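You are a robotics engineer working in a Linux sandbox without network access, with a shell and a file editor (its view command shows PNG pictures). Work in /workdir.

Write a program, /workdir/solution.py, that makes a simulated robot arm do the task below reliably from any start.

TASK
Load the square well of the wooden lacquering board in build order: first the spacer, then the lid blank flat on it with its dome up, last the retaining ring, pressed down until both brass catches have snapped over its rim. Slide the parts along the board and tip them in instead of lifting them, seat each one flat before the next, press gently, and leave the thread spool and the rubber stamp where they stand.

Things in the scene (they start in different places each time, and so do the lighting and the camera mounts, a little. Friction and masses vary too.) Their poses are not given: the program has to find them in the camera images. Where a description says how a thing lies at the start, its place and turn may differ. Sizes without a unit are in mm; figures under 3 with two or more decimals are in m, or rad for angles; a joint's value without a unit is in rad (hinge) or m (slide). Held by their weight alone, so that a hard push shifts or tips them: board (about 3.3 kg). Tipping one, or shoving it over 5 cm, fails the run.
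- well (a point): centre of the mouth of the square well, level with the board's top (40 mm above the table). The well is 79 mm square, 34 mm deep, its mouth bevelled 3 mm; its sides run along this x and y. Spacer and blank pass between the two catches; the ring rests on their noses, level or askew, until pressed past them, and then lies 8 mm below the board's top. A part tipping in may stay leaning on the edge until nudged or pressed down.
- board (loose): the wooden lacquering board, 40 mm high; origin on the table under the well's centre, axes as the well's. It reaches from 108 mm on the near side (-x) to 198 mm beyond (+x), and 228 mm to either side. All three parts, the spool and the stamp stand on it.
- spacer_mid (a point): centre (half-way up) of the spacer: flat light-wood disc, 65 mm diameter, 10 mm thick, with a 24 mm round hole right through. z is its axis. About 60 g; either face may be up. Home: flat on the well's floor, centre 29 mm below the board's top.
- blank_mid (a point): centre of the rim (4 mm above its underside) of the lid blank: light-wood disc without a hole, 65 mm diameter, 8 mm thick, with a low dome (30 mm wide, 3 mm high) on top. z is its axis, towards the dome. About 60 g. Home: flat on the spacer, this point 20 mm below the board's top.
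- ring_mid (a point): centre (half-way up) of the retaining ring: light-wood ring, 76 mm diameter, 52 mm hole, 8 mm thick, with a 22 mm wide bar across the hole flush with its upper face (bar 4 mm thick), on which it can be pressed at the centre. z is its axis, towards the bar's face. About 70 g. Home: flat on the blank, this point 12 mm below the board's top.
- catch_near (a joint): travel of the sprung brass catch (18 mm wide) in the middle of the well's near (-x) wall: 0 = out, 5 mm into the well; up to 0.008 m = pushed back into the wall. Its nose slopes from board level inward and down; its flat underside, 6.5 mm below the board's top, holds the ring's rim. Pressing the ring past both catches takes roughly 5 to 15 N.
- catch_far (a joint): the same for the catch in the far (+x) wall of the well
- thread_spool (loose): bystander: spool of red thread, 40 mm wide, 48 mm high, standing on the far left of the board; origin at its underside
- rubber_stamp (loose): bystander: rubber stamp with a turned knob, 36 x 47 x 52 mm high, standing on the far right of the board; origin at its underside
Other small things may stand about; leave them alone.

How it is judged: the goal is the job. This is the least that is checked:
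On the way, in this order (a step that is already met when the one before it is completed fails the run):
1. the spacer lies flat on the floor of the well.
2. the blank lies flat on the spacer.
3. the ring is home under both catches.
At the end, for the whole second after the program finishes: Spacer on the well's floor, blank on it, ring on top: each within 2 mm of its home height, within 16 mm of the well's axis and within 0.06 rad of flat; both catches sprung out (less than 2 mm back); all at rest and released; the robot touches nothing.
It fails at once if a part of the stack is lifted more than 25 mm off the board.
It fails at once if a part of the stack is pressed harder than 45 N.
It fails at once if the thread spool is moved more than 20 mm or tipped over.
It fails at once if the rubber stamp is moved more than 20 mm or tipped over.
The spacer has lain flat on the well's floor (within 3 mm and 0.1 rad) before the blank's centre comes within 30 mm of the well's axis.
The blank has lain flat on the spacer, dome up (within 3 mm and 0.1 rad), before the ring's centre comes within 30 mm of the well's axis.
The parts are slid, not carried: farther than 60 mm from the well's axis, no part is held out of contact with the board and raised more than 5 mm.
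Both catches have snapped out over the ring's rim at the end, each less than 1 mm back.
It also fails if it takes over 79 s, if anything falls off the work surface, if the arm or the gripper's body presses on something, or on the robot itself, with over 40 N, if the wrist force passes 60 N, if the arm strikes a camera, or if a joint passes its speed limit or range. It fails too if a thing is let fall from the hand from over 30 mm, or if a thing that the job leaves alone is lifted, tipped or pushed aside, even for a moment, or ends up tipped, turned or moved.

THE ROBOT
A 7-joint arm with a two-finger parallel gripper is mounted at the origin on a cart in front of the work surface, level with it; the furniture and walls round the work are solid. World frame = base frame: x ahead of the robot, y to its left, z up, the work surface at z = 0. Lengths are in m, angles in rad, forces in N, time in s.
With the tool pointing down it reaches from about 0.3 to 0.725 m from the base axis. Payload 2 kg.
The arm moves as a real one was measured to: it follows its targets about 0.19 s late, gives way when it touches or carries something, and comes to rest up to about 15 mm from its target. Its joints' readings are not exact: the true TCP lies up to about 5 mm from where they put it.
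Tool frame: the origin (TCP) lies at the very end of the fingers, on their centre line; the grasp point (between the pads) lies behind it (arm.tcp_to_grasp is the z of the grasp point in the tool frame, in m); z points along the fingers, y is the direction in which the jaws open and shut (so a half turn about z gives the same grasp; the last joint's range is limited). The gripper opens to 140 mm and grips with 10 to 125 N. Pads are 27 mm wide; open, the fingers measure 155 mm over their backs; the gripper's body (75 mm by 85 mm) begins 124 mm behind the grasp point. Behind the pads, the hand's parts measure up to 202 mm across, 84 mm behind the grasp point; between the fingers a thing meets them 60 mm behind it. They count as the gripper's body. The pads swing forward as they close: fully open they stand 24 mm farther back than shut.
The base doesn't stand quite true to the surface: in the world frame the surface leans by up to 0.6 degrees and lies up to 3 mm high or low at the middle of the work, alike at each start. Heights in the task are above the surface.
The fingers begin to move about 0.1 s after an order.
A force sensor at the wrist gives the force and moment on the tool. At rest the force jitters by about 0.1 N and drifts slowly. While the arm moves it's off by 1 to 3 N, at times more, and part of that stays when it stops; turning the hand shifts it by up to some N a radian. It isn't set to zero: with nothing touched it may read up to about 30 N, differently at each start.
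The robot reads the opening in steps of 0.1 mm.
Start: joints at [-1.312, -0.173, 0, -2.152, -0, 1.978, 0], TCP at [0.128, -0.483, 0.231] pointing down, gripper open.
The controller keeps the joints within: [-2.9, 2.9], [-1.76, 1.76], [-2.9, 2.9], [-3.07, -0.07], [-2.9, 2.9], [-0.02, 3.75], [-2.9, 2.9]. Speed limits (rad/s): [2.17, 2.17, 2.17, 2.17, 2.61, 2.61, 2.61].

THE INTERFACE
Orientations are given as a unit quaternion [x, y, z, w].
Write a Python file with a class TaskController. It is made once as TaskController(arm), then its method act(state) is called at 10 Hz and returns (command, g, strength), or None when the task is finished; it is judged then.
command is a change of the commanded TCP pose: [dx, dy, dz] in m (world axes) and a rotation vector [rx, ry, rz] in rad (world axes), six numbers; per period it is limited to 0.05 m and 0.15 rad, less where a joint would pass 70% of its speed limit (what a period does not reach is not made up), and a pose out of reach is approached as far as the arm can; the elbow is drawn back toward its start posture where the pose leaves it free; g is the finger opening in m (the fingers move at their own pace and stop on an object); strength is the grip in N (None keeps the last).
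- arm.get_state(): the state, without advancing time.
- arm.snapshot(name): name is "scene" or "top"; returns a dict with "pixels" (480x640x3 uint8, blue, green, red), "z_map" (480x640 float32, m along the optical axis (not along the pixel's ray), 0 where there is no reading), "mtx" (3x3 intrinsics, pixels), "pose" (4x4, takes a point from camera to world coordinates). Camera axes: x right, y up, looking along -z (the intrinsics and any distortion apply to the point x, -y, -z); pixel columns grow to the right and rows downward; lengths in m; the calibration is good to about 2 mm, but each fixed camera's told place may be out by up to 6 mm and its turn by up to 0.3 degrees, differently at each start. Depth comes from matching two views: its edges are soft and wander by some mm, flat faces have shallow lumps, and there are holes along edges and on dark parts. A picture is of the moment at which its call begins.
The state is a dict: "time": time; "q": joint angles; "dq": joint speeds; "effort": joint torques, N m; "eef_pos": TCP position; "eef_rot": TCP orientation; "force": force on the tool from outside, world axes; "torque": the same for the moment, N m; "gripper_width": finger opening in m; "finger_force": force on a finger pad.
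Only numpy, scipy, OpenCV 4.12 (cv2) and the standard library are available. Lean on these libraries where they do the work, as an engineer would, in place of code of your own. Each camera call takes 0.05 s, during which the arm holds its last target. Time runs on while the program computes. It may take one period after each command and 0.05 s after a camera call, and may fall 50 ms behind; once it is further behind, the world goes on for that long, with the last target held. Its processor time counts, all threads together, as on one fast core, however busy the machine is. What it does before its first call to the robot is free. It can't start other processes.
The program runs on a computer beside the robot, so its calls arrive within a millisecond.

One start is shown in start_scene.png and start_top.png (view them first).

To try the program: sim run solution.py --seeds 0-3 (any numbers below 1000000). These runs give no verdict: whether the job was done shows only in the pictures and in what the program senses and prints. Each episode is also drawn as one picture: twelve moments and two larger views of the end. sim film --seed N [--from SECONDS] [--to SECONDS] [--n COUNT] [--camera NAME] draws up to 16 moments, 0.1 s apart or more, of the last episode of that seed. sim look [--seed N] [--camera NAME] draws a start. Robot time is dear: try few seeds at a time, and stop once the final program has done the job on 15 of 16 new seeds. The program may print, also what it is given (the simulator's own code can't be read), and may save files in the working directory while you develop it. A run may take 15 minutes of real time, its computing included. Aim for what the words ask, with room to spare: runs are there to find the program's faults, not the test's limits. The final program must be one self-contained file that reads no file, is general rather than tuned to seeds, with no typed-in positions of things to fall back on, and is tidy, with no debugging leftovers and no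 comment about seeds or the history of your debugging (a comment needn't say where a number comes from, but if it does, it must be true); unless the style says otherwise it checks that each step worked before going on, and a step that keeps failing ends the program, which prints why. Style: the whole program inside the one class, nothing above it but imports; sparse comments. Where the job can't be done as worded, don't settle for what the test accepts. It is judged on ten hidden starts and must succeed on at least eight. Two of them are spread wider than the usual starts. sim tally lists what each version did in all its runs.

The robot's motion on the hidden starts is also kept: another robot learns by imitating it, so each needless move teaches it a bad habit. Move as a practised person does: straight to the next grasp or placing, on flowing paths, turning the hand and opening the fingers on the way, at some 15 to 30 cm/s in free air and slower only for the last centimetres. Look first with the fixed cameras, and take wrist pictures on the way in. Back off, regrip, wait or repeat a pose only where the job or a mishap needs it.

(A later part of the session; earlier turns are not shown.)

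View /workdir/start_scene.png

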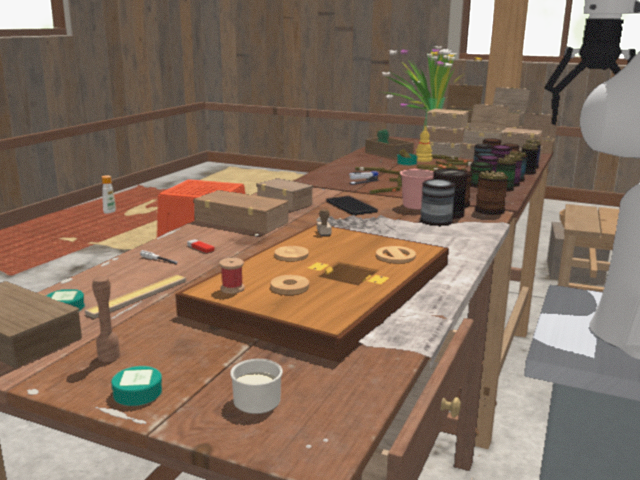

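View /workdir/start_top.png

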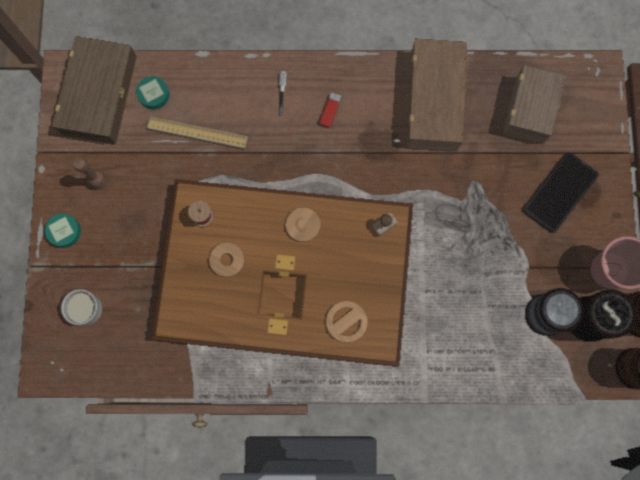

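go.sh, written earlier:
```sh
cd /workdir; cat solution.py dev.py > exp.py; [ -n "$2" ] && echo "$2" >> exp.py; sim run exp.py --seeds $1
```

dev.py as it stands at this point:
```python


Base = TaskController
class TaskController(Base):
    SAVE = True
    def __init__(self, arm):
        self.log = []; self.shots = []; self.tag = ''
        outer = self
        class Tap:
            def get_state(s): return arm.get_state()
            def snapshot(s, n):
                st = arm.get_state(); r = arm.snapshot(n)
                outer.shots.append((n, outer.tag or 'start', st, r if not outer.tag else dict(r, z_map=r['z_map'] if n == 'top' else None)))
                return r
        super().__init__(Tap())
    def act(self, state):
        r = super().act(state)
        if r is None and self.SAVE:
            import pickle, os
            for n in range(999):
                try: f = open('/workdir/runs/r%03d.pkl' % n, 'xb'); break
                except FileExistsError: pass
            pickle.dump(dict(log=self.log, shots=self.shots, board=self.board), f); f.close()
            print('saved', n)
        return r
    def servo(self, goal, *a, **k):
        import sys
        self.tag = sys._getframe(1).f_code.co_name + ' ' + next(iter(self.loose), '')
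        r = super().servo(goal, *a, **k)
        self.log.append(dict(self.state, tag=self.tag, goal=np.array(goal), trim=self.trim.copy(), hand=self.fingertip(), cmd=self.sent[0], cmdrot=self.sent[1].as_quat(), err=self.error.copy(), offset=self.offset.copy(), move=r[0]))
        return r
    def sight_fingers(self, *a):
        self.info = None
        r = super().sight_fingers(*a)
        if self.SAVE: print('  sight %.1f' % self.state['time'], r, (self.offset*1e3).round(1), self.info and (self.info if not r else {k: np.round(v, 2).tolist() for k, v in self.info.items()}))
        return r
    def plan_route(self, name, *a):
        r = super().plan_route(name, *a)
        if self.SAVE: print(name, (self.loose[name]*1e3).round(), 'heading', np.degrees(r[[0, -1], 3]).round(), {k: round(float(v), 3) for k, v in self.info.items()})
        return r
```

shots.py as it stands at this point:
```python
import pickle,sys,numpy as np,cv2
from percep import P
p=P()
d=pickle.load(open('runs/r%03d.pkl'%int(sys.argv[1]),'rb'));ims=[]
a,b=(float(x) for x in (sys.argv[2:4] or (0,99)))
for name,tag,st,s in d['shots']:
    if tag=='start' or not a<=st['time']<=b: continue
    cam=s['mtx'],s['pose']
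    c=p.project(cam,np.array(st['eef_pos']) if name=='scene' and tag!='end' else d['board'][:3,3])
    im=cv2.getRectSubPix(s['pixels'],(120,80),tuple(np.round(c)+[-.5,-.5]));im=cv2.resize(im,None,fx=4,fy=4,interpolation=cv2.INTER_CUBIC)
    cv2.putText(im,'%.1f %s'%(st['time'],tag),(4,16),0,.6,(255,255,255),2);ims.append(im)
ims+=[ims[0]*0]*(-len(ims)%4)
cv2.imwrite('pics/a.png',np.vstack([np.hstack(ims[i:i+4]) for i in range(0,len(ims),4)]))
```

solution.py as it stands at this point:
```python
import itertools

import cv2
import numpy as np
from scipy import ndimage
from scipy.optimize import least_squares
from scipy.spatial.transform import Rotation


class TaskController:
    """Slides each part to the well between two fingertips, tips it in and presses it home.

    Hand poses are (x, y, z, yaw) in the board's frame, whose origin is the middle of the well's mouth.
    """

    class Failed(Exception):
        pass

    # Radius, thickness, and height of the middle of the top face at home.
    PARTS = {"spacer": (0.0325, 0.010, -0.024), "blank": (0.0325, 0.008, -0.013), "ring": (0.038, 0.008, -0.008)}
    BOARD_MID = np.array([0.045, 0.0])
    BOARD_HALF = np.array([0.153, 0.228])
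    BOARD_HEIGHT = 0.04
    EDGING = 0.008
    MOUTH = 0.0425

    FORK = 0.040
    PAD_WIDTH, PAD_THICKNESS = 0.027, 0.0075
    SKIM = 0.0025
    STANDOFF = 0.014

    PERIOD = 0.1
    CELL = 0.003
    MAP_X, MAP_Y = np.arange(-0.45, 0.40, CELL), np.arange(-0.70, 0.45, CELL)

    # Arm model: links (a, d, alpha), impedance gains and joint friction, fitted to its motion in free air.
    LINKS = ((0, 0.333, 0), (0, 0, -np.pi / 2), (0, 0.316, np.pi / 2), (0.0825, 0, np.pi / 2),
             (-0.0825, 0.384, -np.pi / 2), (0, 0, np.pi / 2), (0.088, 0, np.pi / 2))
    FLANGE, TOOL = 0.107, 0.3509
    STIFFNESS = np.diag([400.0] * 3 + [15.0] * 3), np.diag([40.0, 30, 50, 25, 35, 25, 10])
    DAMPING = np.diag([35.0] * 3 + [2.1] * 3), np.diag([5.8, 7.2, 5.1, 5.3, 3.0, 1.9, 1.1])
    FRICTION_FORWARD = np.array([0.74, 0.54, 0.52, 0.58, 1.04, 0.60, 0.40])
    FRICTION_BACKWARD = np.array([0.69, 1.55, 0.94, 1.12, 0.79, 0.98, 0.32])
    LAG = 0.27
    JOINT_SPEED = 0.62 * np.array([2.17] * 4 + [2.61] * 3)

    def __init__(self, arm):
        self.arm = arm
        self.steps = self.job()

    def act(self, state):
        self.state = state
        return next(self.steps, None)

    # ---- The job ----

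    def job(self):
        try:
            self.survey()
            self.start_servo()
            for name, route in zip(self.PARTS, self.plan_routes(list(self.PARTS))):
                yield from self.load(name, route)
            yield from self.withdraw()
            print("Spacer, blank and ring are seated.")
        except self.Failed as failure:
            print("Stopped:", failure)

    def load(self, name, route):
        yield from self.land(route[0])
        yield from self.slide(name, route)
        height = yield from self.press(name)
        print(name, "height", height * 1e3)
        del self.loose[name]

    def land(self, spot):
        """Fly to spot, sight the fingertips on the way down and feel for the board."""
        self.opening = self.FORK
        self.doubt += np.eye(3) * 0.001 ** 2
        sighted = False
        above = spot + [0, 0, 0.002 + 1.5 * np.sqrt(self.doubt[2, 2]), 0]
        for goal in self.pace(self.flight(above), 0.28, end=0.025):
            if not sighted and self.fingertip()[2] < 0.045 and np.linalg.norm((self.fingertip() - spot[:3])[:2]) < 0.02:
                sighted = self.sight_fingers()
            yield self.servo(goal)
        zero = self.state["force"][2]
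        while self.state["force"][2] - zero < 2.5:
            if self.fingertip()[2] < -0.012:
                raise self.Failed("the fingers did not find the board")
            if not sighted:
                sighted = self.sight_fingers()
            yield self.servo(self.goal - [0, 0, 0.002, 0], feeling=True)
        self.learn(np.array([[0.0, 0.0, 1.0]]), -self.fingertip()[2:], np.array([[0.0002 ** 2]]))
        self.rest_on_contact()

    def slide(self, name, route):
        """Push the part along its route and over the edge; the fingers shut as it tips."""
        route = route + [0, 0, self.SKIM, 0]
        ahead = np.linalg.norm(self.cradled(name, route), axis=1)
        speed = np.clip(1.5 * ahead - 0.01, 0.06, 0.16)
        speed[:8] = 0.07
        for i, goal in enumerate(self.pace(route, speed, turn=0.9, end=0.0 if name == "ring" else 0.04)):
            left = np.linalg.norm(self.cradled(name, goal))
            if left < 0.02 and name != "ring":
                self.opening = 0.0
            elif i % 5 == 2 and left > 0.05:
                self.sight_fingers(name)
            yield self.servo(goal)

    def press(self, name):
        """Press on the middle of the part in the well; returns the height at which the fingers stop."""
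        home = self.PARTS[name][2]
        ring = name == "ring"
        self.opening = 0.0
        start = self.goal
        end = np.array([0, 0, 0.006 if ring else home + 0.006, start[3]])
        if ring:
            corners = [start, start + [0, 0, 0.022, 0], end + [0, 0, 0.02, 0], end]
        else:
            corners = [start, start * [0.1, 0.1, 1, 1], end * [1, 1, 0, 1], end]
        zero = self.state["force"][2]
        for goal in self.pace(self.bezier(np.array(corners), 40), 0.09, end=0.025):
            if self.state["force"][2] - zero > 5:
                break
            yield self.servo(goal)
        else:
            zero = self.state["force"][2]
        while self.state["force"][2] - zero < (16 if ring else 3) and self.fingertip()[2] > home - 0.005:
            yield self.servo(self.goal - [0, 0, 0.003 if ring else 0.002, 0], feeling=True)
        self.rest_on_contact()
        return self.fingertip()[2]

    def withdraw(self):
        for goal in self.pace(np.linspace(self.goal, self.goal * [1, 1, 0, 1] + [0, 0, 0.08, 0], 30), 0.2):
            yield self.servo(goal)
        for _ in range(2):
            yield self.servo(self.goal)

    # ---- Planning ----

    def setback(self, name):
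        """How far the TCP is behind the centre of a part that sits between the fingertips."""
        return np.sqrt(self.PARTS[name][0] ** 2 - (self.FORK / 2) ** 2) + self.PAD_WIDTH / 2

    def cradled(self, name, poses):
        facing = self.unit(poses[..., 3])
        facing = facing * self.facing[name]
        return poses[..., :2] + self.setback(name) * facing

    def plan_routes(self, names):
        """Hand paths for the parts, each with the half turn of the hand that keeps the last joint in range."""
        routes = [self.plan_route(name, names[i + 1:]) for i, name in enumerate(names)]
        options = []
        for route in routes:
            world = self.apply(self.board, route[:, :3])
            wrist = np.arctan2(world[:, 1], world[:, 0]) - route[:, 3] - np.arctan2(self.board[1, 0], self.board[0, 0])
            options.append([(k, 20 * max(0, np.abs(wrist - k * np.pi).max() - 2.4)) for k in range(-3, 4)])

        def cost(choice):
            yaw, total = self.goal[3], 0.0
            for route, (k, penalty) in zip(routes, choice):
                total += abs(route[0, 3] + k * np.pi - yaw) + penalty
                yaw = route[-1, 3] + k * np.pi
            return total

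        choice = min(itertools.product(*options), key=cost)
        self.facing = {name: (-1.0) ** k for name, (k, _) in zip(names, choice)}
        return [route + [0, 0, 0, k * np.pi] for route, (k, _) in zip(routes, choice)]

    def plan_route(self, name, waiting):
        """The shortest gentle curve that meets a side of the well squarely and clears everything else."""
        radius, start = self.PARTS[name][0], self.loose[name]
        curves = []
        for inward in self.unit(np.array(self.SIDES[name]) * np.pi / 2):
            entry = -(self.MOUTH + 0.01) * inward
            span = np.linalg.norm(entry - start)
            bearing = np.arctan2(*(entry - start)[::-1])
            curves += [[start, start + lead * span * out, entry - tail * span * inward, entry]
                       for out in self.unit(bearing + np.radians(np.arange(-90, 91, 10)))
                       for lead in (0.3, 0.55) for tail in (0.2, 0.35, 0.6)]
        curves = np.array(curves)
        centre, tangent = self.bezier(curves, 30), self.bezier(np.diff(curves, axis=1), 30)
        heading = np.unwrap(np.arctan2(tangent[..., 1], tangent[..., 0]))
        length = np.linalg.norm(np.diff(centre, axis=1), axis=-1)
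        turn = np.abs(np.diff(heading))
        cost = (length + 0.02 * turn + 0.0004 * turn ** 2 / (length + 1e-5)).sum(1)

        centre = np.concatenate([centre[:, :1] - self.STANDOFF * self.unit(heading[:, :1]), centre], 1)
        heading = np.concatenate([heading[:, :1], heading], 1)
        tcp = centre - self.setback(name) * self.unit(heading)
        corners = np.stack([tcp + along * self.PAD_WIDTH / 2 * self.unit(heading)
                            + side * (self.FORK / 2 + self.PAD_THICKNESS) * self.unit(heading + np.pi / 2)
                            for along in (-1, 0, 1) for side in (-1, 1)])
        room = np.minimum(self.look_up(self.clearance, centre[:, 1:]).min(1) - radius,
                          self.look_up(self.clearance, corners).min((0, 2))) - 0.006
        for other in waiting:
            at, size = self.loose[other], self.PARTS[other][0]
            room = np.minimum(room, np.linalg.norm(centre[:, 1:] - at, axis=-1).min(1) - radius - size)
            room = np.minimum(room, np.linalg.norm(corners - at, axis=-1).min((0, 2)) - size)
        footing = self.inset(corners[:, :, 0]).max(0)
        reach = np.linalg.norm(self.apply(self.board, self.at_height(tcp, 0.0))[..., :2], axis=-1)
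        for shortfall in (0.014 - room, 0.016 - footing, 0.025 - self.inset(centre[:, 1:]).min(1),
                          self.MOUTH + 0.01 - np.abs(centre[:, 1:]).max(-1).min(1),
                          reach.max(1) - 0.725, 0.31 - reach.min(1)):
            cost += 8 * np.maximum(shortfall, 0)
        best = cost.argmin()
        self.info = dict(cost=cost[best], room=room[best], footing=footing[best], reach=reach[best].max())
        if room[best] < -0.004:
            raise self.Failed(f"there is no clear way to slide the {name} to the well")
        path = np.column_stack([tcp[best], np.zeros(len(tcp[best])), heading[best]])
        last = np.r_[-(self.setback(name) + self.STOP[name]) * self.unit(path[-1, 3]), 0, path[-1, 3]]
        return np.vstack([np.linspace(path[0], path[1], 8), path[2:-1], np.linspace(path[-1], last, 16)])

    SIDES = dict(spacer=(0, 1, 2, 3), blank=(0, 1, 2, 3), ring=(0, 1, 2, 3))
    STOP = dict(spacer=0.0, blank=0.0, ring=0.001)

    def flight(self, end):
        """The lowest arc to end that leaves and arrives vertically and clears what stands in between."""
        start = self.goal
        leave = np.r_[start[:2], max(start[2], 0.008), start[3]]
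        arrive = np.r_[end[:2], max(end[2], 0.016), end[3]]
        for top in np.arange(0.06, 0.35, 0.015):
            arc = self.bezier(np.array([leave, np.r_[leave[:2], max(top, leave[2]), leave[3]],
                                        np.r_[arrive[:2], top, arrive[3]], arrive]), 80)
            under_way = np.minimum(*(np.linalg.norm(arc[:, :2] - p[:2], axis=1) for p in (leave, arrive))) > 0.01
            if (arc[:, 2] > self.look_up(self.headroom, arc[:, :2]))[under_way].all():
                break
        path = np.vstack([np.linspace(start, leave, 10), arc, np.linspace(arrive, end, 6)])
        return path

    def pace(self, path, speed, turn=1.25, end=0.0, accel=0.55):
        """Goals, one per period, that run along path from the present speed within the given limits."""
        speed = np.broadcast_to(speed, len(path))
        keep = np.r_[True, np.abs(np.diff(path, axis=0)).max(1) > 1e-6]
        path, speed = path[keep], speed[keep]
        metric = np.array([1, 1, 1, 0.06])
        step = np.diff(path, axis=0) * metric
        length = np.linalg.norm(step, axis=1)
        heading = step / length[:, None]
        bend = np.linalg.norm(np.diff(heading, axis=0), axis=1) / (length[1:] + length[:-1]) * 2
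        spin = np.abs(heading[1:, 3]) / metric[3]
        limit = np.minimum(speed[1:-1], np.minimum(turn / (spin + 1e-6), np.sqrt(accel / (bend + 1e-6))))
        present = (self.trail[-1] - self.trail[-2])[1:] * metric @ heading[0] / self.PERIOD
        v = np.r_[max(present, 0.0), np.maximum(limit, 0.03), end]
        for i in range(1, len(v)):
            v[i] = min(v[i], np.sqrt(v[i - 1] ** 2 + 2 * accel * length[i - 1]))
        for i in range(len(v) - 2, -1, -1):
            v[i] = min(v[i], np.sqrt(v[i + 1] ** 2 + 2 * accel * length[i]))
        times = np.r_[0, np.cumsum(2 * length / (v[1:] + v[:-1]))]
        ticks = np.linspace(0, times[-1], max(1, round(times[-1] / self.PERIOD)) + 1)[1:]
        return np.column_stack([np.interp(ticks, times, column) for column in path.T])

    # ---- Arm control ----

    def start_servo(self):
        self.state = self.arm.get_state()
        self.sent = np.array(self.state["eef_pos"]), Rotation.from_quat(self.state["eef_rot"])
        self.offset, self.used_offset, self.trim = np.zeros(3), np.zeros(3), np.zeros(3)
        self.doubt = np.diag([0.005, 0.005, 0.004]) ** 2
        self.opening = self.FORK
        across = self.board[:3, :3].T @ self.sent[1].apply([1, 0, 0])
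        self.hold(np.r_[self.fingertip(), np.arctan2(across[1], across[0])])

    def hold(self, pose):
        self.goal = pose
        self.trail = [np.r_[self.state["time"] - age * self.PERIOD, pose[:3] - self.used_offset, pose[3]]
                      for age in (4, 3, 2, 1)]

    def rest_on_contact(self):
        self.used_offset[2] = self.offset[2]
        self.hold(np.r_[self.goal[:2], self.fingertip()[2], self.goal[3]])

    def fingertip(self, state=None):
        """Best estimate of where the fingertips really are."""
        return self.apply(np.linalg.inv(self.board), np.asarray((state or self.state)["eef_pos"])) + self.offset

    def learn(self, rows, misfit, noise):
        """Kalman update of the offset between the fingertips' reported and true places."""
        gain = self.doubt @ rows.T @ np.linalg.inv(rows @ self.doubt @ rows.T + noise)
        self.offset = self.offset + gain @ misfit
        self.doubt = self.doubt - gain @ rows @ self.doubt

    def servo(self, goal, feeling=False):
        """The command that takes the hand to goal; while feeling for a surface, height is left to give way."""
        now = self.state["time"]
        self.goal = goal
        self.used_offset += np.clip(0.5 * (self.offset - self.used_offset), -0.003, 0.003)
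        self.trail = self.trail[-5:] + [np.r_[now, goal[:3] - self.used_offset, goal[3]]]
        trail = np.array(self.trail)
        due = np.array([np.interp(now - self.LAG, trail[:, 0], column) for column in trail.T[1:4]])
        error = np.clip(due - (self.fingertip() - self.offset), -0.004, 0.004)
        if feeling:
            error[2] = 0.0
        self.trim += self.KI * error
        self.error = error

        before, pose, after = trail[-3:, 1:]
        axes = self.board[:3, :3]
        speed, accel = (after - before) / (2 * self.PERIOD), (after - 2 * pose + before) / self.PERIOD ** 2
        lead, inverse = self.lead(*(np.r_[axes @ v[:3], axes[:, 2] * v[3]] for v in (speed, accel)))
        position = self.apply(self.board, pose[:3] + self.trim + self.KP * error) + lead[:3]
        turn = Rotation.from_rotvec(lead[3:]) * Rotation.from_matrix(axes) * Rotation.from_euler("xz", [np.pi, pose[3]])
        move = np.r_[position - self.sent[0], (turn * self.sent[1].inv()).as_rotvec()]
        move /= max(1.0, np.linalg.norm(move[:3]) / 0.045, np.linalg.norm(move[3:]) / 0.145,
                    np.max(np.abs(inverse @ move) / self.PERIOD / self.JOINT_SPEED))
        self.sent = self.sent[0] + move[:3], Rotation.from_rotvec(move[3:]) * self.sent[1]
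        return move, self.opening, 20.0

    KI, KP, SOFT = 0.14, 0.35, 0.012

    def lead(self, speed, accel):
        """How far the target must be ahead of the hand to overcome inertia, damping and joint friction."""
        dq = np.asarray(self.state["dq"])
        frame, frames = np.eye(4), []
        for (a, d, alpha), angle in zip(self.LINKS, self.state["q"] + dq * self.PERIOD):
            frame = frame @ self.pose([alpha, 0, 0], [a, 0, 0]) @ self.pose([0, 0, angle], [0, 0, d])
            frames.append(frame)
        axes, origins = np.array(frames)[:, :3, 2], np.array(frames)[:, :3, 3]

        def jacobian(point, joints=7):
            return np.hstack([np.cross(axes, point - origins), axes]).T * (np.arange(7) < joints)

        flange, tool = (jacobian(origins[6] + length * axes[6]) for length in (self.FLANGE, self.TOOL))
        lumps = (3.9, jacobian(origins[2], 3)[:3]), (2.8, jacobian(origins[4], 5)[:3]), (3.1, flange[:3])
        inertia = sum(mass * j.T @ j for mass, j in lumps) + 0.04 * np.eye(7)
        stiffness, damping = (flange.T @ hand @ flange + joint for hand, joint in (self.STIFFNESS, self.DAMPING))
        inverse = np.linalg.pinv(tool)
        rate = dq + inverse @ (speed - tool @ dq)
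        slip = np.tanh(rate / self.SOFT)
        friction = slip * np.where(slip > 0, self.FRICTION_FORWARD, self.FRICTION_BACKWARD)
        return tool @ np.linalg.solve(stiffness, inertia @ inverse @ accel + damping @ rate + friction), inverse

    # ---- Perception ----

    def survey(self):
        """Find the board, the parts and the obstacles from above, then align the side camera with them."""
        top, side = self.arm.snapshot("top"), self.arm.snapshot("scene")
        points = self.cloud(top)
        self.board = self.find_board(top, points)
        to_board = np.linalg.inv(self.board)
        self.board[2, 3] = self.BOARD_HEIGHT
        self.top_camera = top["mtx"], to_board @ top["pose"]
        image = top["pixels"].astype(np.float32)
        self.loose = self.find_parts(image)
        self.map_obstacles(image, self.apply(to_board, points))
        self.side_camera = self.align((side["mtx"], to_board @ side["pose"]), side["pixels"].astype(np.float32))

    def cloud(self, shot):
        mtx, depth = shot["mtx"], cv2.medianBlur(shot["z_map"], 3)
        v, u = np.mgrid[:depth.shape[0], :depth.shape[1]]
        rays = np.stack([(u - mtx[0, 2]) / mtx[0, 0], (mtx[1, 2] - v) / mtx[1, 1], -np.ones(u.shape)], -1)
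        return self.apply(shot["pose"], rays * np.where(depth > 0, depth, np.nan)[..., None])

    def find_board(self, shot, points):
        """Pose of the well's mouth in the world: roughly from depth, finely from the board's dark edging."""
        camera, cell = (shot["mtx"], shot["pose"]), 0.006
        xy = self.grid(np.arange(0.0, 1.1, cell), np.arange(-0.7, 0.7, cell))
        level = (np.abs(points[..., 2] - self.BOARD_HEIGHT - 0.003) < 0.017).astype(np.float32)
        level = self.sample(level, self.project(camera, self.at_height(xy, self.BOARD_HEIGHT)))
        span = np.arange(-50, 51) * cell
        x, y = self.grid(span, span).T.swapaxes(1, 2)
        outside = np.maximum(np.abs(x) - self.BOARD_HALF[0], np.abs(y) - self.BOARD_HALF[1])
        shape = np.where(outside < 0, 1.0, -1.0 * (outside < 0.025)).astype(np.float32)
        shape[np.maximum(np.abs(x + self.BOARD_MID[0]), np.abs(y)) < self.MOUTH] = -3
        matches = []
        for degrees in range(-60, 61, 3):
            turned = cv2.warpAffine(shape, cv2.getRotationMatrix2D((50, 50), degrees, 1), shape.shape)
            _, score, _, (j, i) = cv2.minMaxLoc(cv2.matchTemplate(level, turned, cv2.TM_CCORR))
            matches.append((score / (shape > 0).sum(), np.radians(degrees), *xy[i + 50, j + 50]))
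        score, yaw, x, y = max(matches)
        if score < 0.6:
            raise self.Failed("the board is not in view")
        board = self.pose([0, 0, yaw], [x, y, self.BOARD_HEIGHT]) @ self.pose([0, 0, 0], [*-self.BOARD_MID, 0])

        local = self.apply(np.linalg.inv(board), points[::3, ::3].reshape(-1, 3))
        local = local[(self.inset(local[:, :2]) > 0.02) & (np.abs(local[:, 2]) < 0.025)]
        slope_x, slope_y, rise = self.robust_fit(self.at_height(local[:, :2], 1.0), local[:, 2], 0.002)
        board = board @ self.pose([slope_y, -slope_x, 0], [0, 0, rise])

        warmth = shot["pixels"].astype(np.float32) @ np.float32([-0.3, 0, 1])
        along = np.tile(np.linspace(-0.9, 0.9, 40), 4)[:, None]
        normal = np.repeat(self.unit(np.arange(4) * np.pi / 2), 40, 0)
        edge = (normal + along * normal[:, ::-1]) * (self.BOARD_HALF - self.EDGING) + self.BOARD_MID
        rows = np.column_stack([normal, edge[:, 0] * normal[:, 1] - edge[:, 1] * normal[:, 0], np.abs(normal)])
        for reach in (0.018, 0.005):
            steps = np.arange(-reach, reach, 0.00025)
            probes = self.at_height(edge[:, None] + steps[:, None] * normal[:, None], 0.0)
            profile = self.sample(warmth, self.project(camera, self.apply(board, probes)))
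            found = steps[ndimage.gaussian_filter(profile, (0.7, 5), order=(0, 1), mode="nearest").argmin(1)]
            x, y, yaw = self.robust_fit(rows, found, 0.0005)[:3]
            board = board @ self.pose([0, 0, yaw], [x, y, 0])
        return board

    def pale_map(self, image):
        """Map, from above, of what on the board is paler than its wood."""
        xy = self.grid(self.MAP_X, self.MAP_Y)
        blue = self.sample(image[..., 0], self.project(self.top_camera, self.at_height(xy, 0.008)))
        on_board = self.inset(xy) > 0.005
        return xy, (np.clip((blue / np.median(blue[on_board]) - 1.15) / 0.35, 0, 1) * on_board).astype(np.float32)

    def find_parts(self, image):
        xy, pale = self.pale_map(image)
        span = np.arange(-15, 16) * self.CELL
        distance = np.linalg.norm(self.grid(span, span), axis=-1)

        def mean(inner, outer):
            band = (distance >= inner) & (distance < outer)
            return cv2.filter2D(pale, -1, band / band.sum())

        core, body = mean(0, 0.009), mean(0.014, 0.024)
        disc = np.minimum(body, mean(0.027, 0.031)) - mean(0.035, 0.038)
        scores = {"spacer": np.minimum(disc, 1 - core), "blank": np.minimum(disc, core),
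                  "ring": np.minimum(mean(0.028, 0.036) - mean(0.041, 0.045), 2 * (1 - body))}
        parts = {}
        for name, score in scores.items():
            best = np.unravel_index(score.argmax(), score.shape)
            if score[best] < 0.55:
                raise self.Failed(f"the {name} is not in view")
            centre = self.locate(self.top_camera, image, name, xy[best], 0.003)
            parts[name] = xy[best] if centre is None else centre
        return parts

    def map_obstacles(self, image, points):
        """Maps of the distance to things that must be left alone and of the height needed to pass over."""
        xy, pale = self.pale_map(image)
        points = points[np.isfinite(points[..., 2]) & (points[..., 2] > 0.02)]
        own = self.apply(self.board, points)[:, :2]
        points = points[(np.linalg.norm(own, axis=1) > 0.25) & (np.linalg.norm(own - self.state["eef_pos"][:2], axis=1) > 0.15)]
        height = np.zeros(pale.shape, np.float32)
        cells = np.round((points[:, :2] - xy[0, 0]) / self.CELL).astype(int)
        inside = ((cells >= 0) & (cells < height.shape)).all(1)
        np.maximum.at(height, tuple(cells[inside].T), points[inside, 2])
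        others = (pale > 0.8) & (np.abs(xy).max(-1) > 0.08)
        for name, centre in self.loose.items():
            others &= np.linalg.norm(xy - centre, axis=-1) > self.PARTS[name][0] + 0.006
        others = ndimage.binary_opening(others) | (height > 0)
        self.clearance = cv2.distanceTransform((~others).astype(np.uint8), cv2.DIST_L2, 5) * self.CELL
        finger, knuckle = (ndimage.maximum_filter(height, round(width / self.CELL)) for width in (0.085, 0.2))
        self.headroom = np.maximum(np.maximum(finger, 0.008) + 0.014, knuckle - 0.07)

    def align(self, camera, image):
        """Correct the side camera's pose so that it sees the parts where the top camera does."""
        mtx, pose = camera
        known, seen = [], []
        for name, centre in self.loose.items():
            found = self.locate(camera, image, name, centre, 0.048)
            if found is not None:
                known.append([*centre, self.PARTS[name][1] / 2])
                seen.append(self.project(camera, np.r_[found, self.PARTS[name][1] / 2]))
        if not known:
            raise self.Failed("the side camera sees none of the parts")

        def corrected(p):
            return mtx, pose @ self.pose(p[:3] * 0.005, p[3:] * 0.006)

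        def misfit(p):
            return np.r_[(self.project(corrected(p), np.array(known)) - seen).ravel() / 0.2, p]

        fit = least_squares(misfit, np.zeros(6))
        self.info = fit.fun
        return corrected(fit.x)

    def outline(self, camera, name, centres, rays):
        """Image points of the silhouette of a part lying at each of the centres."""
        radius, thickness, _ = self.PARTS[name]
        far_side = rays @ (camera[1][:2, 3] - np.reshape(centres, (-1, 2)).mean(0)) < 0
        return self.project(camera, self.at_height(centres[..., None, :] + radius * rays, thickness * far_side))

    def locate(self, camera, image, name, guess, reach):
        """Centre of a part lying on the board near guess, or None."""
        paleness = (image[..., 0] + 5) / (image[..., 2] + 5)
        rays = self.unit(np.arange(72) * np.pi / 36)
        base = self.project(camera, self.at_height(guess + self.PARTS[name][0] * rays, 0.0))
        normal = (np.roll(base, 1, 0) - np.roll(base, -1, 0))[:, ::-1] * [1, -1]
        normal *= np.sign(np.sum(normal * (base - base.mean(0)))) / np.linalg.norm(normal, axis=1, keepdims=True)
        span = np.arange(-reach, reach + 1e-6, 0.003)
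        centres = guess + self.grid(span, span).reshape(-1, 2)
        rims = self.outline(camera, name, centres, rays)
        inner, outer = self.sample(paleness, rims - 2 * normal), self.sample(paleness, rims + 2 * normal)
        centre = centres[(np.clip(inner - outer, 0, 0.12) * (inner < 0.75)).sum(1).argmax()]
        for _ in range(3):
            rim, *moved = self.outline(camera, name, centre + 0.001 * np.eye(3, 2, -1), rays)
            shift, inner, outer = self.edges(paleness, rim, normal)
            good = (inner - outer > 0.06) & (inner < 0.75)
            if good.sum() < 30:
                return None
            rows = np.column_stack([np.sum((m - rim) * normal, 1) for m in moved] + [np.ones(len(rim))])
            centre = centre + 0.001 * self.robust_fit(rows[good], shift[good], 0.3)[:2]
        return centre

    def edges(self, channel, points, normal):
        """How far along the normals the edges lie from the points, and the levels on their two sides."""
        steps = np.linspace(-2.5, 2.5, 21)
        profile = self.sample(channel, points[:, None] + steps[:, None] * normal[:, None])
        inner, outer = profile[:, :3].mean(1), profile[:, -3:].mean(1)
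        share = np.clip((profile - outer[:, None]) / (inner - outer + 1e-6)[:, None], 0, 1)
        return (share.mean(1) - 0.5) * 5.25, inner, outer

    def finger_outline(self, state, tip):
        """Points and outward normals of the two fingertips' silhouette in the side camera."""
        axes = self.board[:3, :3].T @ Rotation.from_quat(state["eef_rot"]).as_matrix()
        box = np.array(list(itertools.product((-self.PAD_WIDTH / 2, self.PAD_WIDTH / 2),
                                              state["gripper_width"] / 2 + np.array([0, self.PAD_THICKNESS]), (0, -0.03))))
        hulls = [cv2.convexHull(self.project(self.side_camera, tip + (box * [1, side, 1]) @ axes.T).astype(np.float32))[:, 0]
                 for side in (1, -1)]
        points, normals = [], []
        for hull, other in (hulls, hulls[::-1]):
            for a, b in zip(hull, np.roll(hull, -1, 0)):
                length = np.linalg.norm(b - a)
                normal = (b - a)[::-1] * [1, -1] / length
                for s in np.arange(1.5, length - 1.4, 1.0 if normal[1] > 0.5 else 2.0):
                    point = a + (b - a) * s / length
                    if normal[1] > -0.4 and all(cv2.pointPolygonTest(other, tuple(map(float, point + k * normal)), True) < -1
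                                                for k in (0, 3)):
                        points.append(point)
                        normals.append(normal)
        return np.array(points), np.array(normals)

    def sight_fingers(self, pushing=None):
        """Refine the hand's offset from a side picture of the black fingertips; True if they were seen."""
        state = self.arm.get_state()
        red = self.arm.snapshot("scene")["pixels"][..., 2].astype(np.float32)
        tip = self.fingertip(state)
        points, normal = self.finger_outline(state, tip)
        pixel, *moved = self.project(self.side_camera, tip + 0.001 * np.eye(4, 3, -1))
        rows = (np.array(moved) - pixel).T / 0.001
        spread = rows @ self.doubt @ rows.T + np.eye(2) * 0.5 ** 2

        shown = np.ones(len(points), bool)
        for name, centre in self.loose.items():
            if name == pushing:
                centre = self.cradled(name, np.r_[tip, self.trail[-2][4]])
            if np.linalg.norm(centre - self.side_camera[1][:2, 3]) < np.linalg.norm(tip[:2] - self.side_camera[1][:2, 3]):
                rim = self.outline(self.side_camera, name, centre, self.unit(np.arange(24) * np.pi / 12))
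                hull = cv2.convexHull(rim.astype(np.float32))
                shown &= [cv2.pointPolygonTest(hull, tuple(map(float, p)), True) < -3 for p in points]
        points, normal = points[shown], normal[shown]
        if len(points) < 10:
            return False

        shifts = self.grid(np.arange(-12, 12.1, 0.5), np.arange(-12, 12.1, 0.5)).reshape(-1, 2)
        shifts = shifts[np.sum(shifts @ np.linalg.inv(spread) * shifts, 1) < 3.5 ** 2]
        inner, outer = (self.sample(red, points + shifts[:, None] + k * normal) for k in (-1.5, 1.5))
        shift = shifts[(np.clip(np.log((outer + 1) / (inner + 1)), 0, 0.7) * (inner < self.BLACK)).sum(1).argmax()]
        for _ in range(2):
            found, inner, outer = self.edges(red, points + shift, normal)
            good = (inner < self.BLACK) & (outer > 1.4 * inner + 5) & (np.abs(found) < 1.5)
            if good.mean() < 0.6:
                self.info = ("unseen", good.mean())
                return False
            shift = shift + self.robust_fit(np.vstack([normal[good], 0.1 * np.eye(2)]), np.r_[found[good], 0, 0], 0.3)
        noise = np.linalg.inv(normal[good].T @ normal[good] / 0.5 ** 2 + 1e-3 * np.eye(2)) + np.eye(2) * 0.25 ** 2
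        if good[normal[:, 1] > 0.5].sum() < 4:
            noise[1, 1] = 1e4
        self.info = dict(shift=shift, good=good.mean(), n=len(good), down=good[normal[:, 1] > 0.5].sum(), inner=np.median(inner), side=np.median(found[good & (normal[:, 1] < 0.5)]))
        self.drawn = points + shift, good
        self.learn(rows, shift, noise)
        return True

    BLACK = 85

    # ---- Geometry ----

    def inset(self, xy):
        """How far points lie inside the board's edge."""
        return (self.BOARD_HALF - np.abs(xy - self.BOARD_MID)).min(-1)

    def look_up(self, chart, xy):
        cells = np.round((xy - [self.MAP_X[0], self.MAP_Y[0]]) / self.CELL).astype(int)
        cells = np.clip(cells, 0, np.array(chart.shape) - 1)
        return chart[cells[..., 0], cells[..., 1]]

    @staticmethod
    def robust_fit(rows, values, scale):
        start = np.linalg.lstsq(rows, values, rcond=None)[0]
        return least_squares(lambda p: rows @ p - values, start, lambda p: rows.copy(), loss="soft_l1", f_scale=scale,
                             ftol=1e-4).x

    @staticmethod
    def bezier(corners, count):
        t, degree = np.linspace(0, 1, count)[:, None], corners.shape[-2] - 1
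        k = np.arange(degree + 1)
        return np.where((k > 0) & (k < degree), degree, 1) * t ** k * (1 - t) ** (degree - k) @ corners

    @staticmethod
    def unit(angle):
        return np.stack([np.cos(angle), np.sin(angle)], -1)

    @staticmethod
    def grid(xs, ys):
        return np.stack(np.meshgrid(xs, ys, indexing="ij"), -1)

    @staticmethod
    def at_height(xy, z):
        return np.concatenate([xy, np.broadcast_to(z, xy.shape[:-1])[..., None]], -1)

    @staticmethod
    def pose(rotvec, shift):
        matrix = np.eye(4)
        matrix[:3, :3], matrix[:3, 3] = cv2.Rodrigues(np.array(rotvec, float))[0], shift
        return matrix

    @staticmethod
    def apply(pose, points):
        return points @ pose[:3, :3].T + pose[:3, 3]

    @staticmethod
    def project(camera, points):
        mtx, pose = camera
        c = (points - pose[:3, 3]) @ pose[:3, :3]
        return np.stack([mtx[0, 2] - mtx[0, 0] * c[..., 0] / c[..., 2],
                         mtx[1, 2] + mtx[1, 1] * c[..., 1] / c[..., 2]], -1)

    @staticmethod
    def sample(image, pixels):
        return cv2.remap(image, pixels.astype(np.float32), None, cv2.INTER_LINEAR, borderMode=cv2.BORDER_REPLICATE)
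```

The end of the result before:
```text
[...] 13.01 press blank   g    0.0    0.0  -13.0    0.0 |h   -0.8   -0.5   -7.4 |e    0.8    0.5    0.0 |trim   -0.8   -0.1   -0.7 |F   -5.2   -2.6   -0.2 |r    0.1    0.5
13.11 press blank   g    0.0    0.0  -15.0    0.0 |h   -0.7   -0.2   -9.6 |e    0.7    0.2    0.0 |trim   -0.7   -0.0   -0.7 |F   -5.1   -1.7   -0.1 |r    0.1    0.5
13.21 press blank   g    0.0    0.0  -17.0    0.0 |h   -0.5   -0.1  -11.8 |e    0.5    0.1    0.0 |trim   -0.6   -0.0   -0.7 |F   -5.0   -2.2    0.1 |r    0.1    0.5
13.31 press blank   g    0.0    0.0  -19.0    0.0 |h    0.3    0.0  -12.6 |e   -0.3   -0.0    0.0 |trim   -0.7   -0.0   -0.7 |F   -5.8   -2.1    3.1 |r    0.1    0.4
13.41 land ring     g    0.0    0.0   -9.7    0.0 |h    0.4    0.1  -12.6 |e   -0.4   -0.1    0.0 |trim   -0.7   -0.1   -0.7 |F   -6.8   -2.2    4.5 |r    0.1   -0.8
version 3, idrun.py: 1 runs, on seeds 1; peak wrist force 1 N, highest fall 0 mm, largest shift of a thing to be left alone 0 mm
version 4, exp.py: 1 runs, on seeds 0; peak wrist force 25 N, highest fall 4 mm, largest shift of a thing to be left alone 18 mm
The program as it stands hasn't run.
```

```bash
cd /workdir; python3 - <<'E'
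s=open('solution.py').read()
def rep(a,b):
    global s
    assert s.count(a)==1,a
    s=s.replace(a,b)
a=s.index('    def press(');b=s.index('    def withdraw')
s=s[:a]+'''    def press(self, name):
        """Press on the middle of the part in the well; returns the height at which the fingers stop."""
        home = self.PARTS[name][2]
        ring = name == "ring"
        start = self.goal
        end = np.array([0, 0, 0.008 if ring else home + 0.007, start[3]])
        if ring:
            corners = [start, start * [1.35, 1.35, 1, 1] + [0, 0, 0.022, 0], end + [0, 0, 0.014, 0], end]
        else:
            corners = [start, start * [0.1, 0.1, 1, 1], end * [1, 1, 0, 1], end]
        zero = np.array(self.state["force"])
        for goal in self.pace(self.bezier(np.array(corners), 40), 0.09, end=0.025):
            if np.linalg.norm(self.state["force"] - zero) > 6:
                print("bump", self.state["force"] - zero)
                self.hold(np.r_[self.fingertip(), self.goal[3]])
                break
            if self.fingertip()[2] > 0.008:
                self.opening = 0.0
            yield self.servo(goal)
        else:
            zero = self.state["force"]
        while self.state["force"][2] - zero[2] < (17 if ring else 3) and self.fingertip()[2] > home - 0.005:
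            yield self.servo(self.goal - [0, 0, 0.003 if ring else 0.002, 0], feeling=True)
        self.rest_on_contact()
        return self.fingertip()[2]

'''+s[b:]
rep("0.002 + 1.5 * np.sqrt","0.004 + 1.5 * np.sqrt")
rep('''        error = np.clip(due - (self.fingertip() - self.offset), -0.004, 0.004)
        if feeling:
            error[2] = 0.0
''','''        error = due - (self.fingertip() - self.offset)
        blocked = min(error[2], 0.0) if feeling else 0.0
        error = np.clip(error, -0.004, 0.004) * [1, 1, not feeling] * (blocked > -0.003)
''')
rep("for v in (speed, accel)))","for v in (speed, accel)), blocked)")
rep("def lead(self, speed, accel):","def lead(self, speed, accel, blocked):")
rep('''        return tool @ np.linalg.solve(stiffness, inertia @ inverse @ accel + damping @ rate + friction), inverse''',
'''        lead = tool @ np.linalg.solve(stiffness, inertia @ inverse @ accel + damping @ rate + friction)
        give = tool @ np.linalg.solve(stiffness, tool[2])
        return lead + blocked * give / give[2] * [1, 1, 0, 1, 1, 1], inverse''')
rep("ring=0.001)","ring=0.0)")
open('solution.py','w').write(s)
s=open('dev.py').read()
rep("        r = super().servo(","        if self.WATCH and self.tag.split()[0] in ('slide', 'press', 'withdraw') and np.linalg.norm(goal[:2]) < .07 and len(self.log) % 2 == 0 and self.tag.split()[-1] in self.WATCH: self.arm.snapshot('scene')\n        r = super().servo(")
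rep("    SAVE = True","    SAVE = True\n    WATCH = ()")
s+='''    def withdraw(self):
        yield from super().withdraw()
        if self.PEEK:
            for g in self.pace(np.linspace(self.goal, [0, -.22, .14, self.goal[3]], 30), .25): yield self.servo(g)
            for _ in range(3): yield self.servo(self.goal)
            self.tag = 'end'; self.arm.snapshot('top')
    PEEK = True
'''
open('dev.py','w').write(s)
s=open('shots.py').read()
rep("np.array(st['eef_pos']) if name=='scene' and tag!='end' else d['board'][:3,3]","d['board'][:3,3]")
rep("(120,80)","(100,70)");rep("-len(ims)%4","-len(ims)%5");rep("ims[i:i+4]) for i in range(0,len(ims),4)","ims[i:i+5]) for i in range(0,len(ims),5)")
rep("'pics/a.png'","'pics/%s.png'%(sys.argv[4] if len(sys.argv)>4 else 'a')")
open('shots.py','w').write(s)
E
export OMP_NUM_THREADS=1 OPENBLAS_NUM_THREADS=1; python3 mock.py "PEEK=False"; bash go.sh 0,2 "TaskController.WATCH=('ring','withdraw')" | grep -v 'sight.*True'
```

```text
t ex ey ez ezmax zmax latmax latrms jerk peak lim
PEEK=False [22.96  1.16  1.21  0.72  2.23  3.72  1.73  0.9   4.44 17.82  0.55] [25.8   1.36  1.36  0.85  2.38  4.1   2.75  1.26  4.73 19.12  0.64]
seed 0: ran (26.3 s, 0.1 s of it while the program computed)
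  peaks (forces smoothed over 0.04 s; joint_speed as a share of its limit): {'wrist_N': 18.97, 'joint_speed': 0.47}
  printed:
    spacer [  12. -123.] heading [100.  90.] {'cost': 0.077, 'room': 0.072, 'footing': 0.071, 'reach': 0.531}
    blank [99. 61.] heading [-117. -180.] {'cost': 0.119, 'room': 0.032, 'footing': 0.106, 'reach': 0.617}
    ring [-56.  79.] heading [-16. -90.] {'cost': 0.129, 'room': 0.108, 'footing': 0.015, 'reach': 0.495}
    spacer height -23.410450492129534
    blank height -12.562489355012211
      sight 15.7 False [ 0.2  1.2 -0.2] ('unseen', np.float64(0.46))
    ring height -7.319010288099395
    Spacer, blank and ring are seated.
    saved 3
seed 2: ran (26.87 s, 0.12 s of it while the program computed)
  peaks (forces smoothed over 0.04 s; joint_speed as a share of its limit): {'wrist_N': 18.37, 'joint_speed': 0.46}
  printed:
    spacer [  29. -147.] heading [107.  90.] {'cost': 0.109, 'room': 0.045, 'footing': 0.051, 'reach': 0.558}
    blank [132.  86.] heading [-103. -180.] {'cost': 0.158, 'room': 0.015, 'footing': 0.084, 'reach': 0.68}
    ring [ 40. 127.] heading [-128.  -90.] {'cost': 0.103, 'room': 0.02, 'footing': 0.082, 'reach': 0.632}
    spacer height -24.128946045949892
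    blank height -12.010654718200406
    ring height -7.085649139812071
    Spacer, blank and ring are seated.
    saved 4
seed 0 drawn, picture: /workdir/pics/film_13_0.png
seed 2 drawn, picture: /workdir/pics/film_13_2.png
2 run
```

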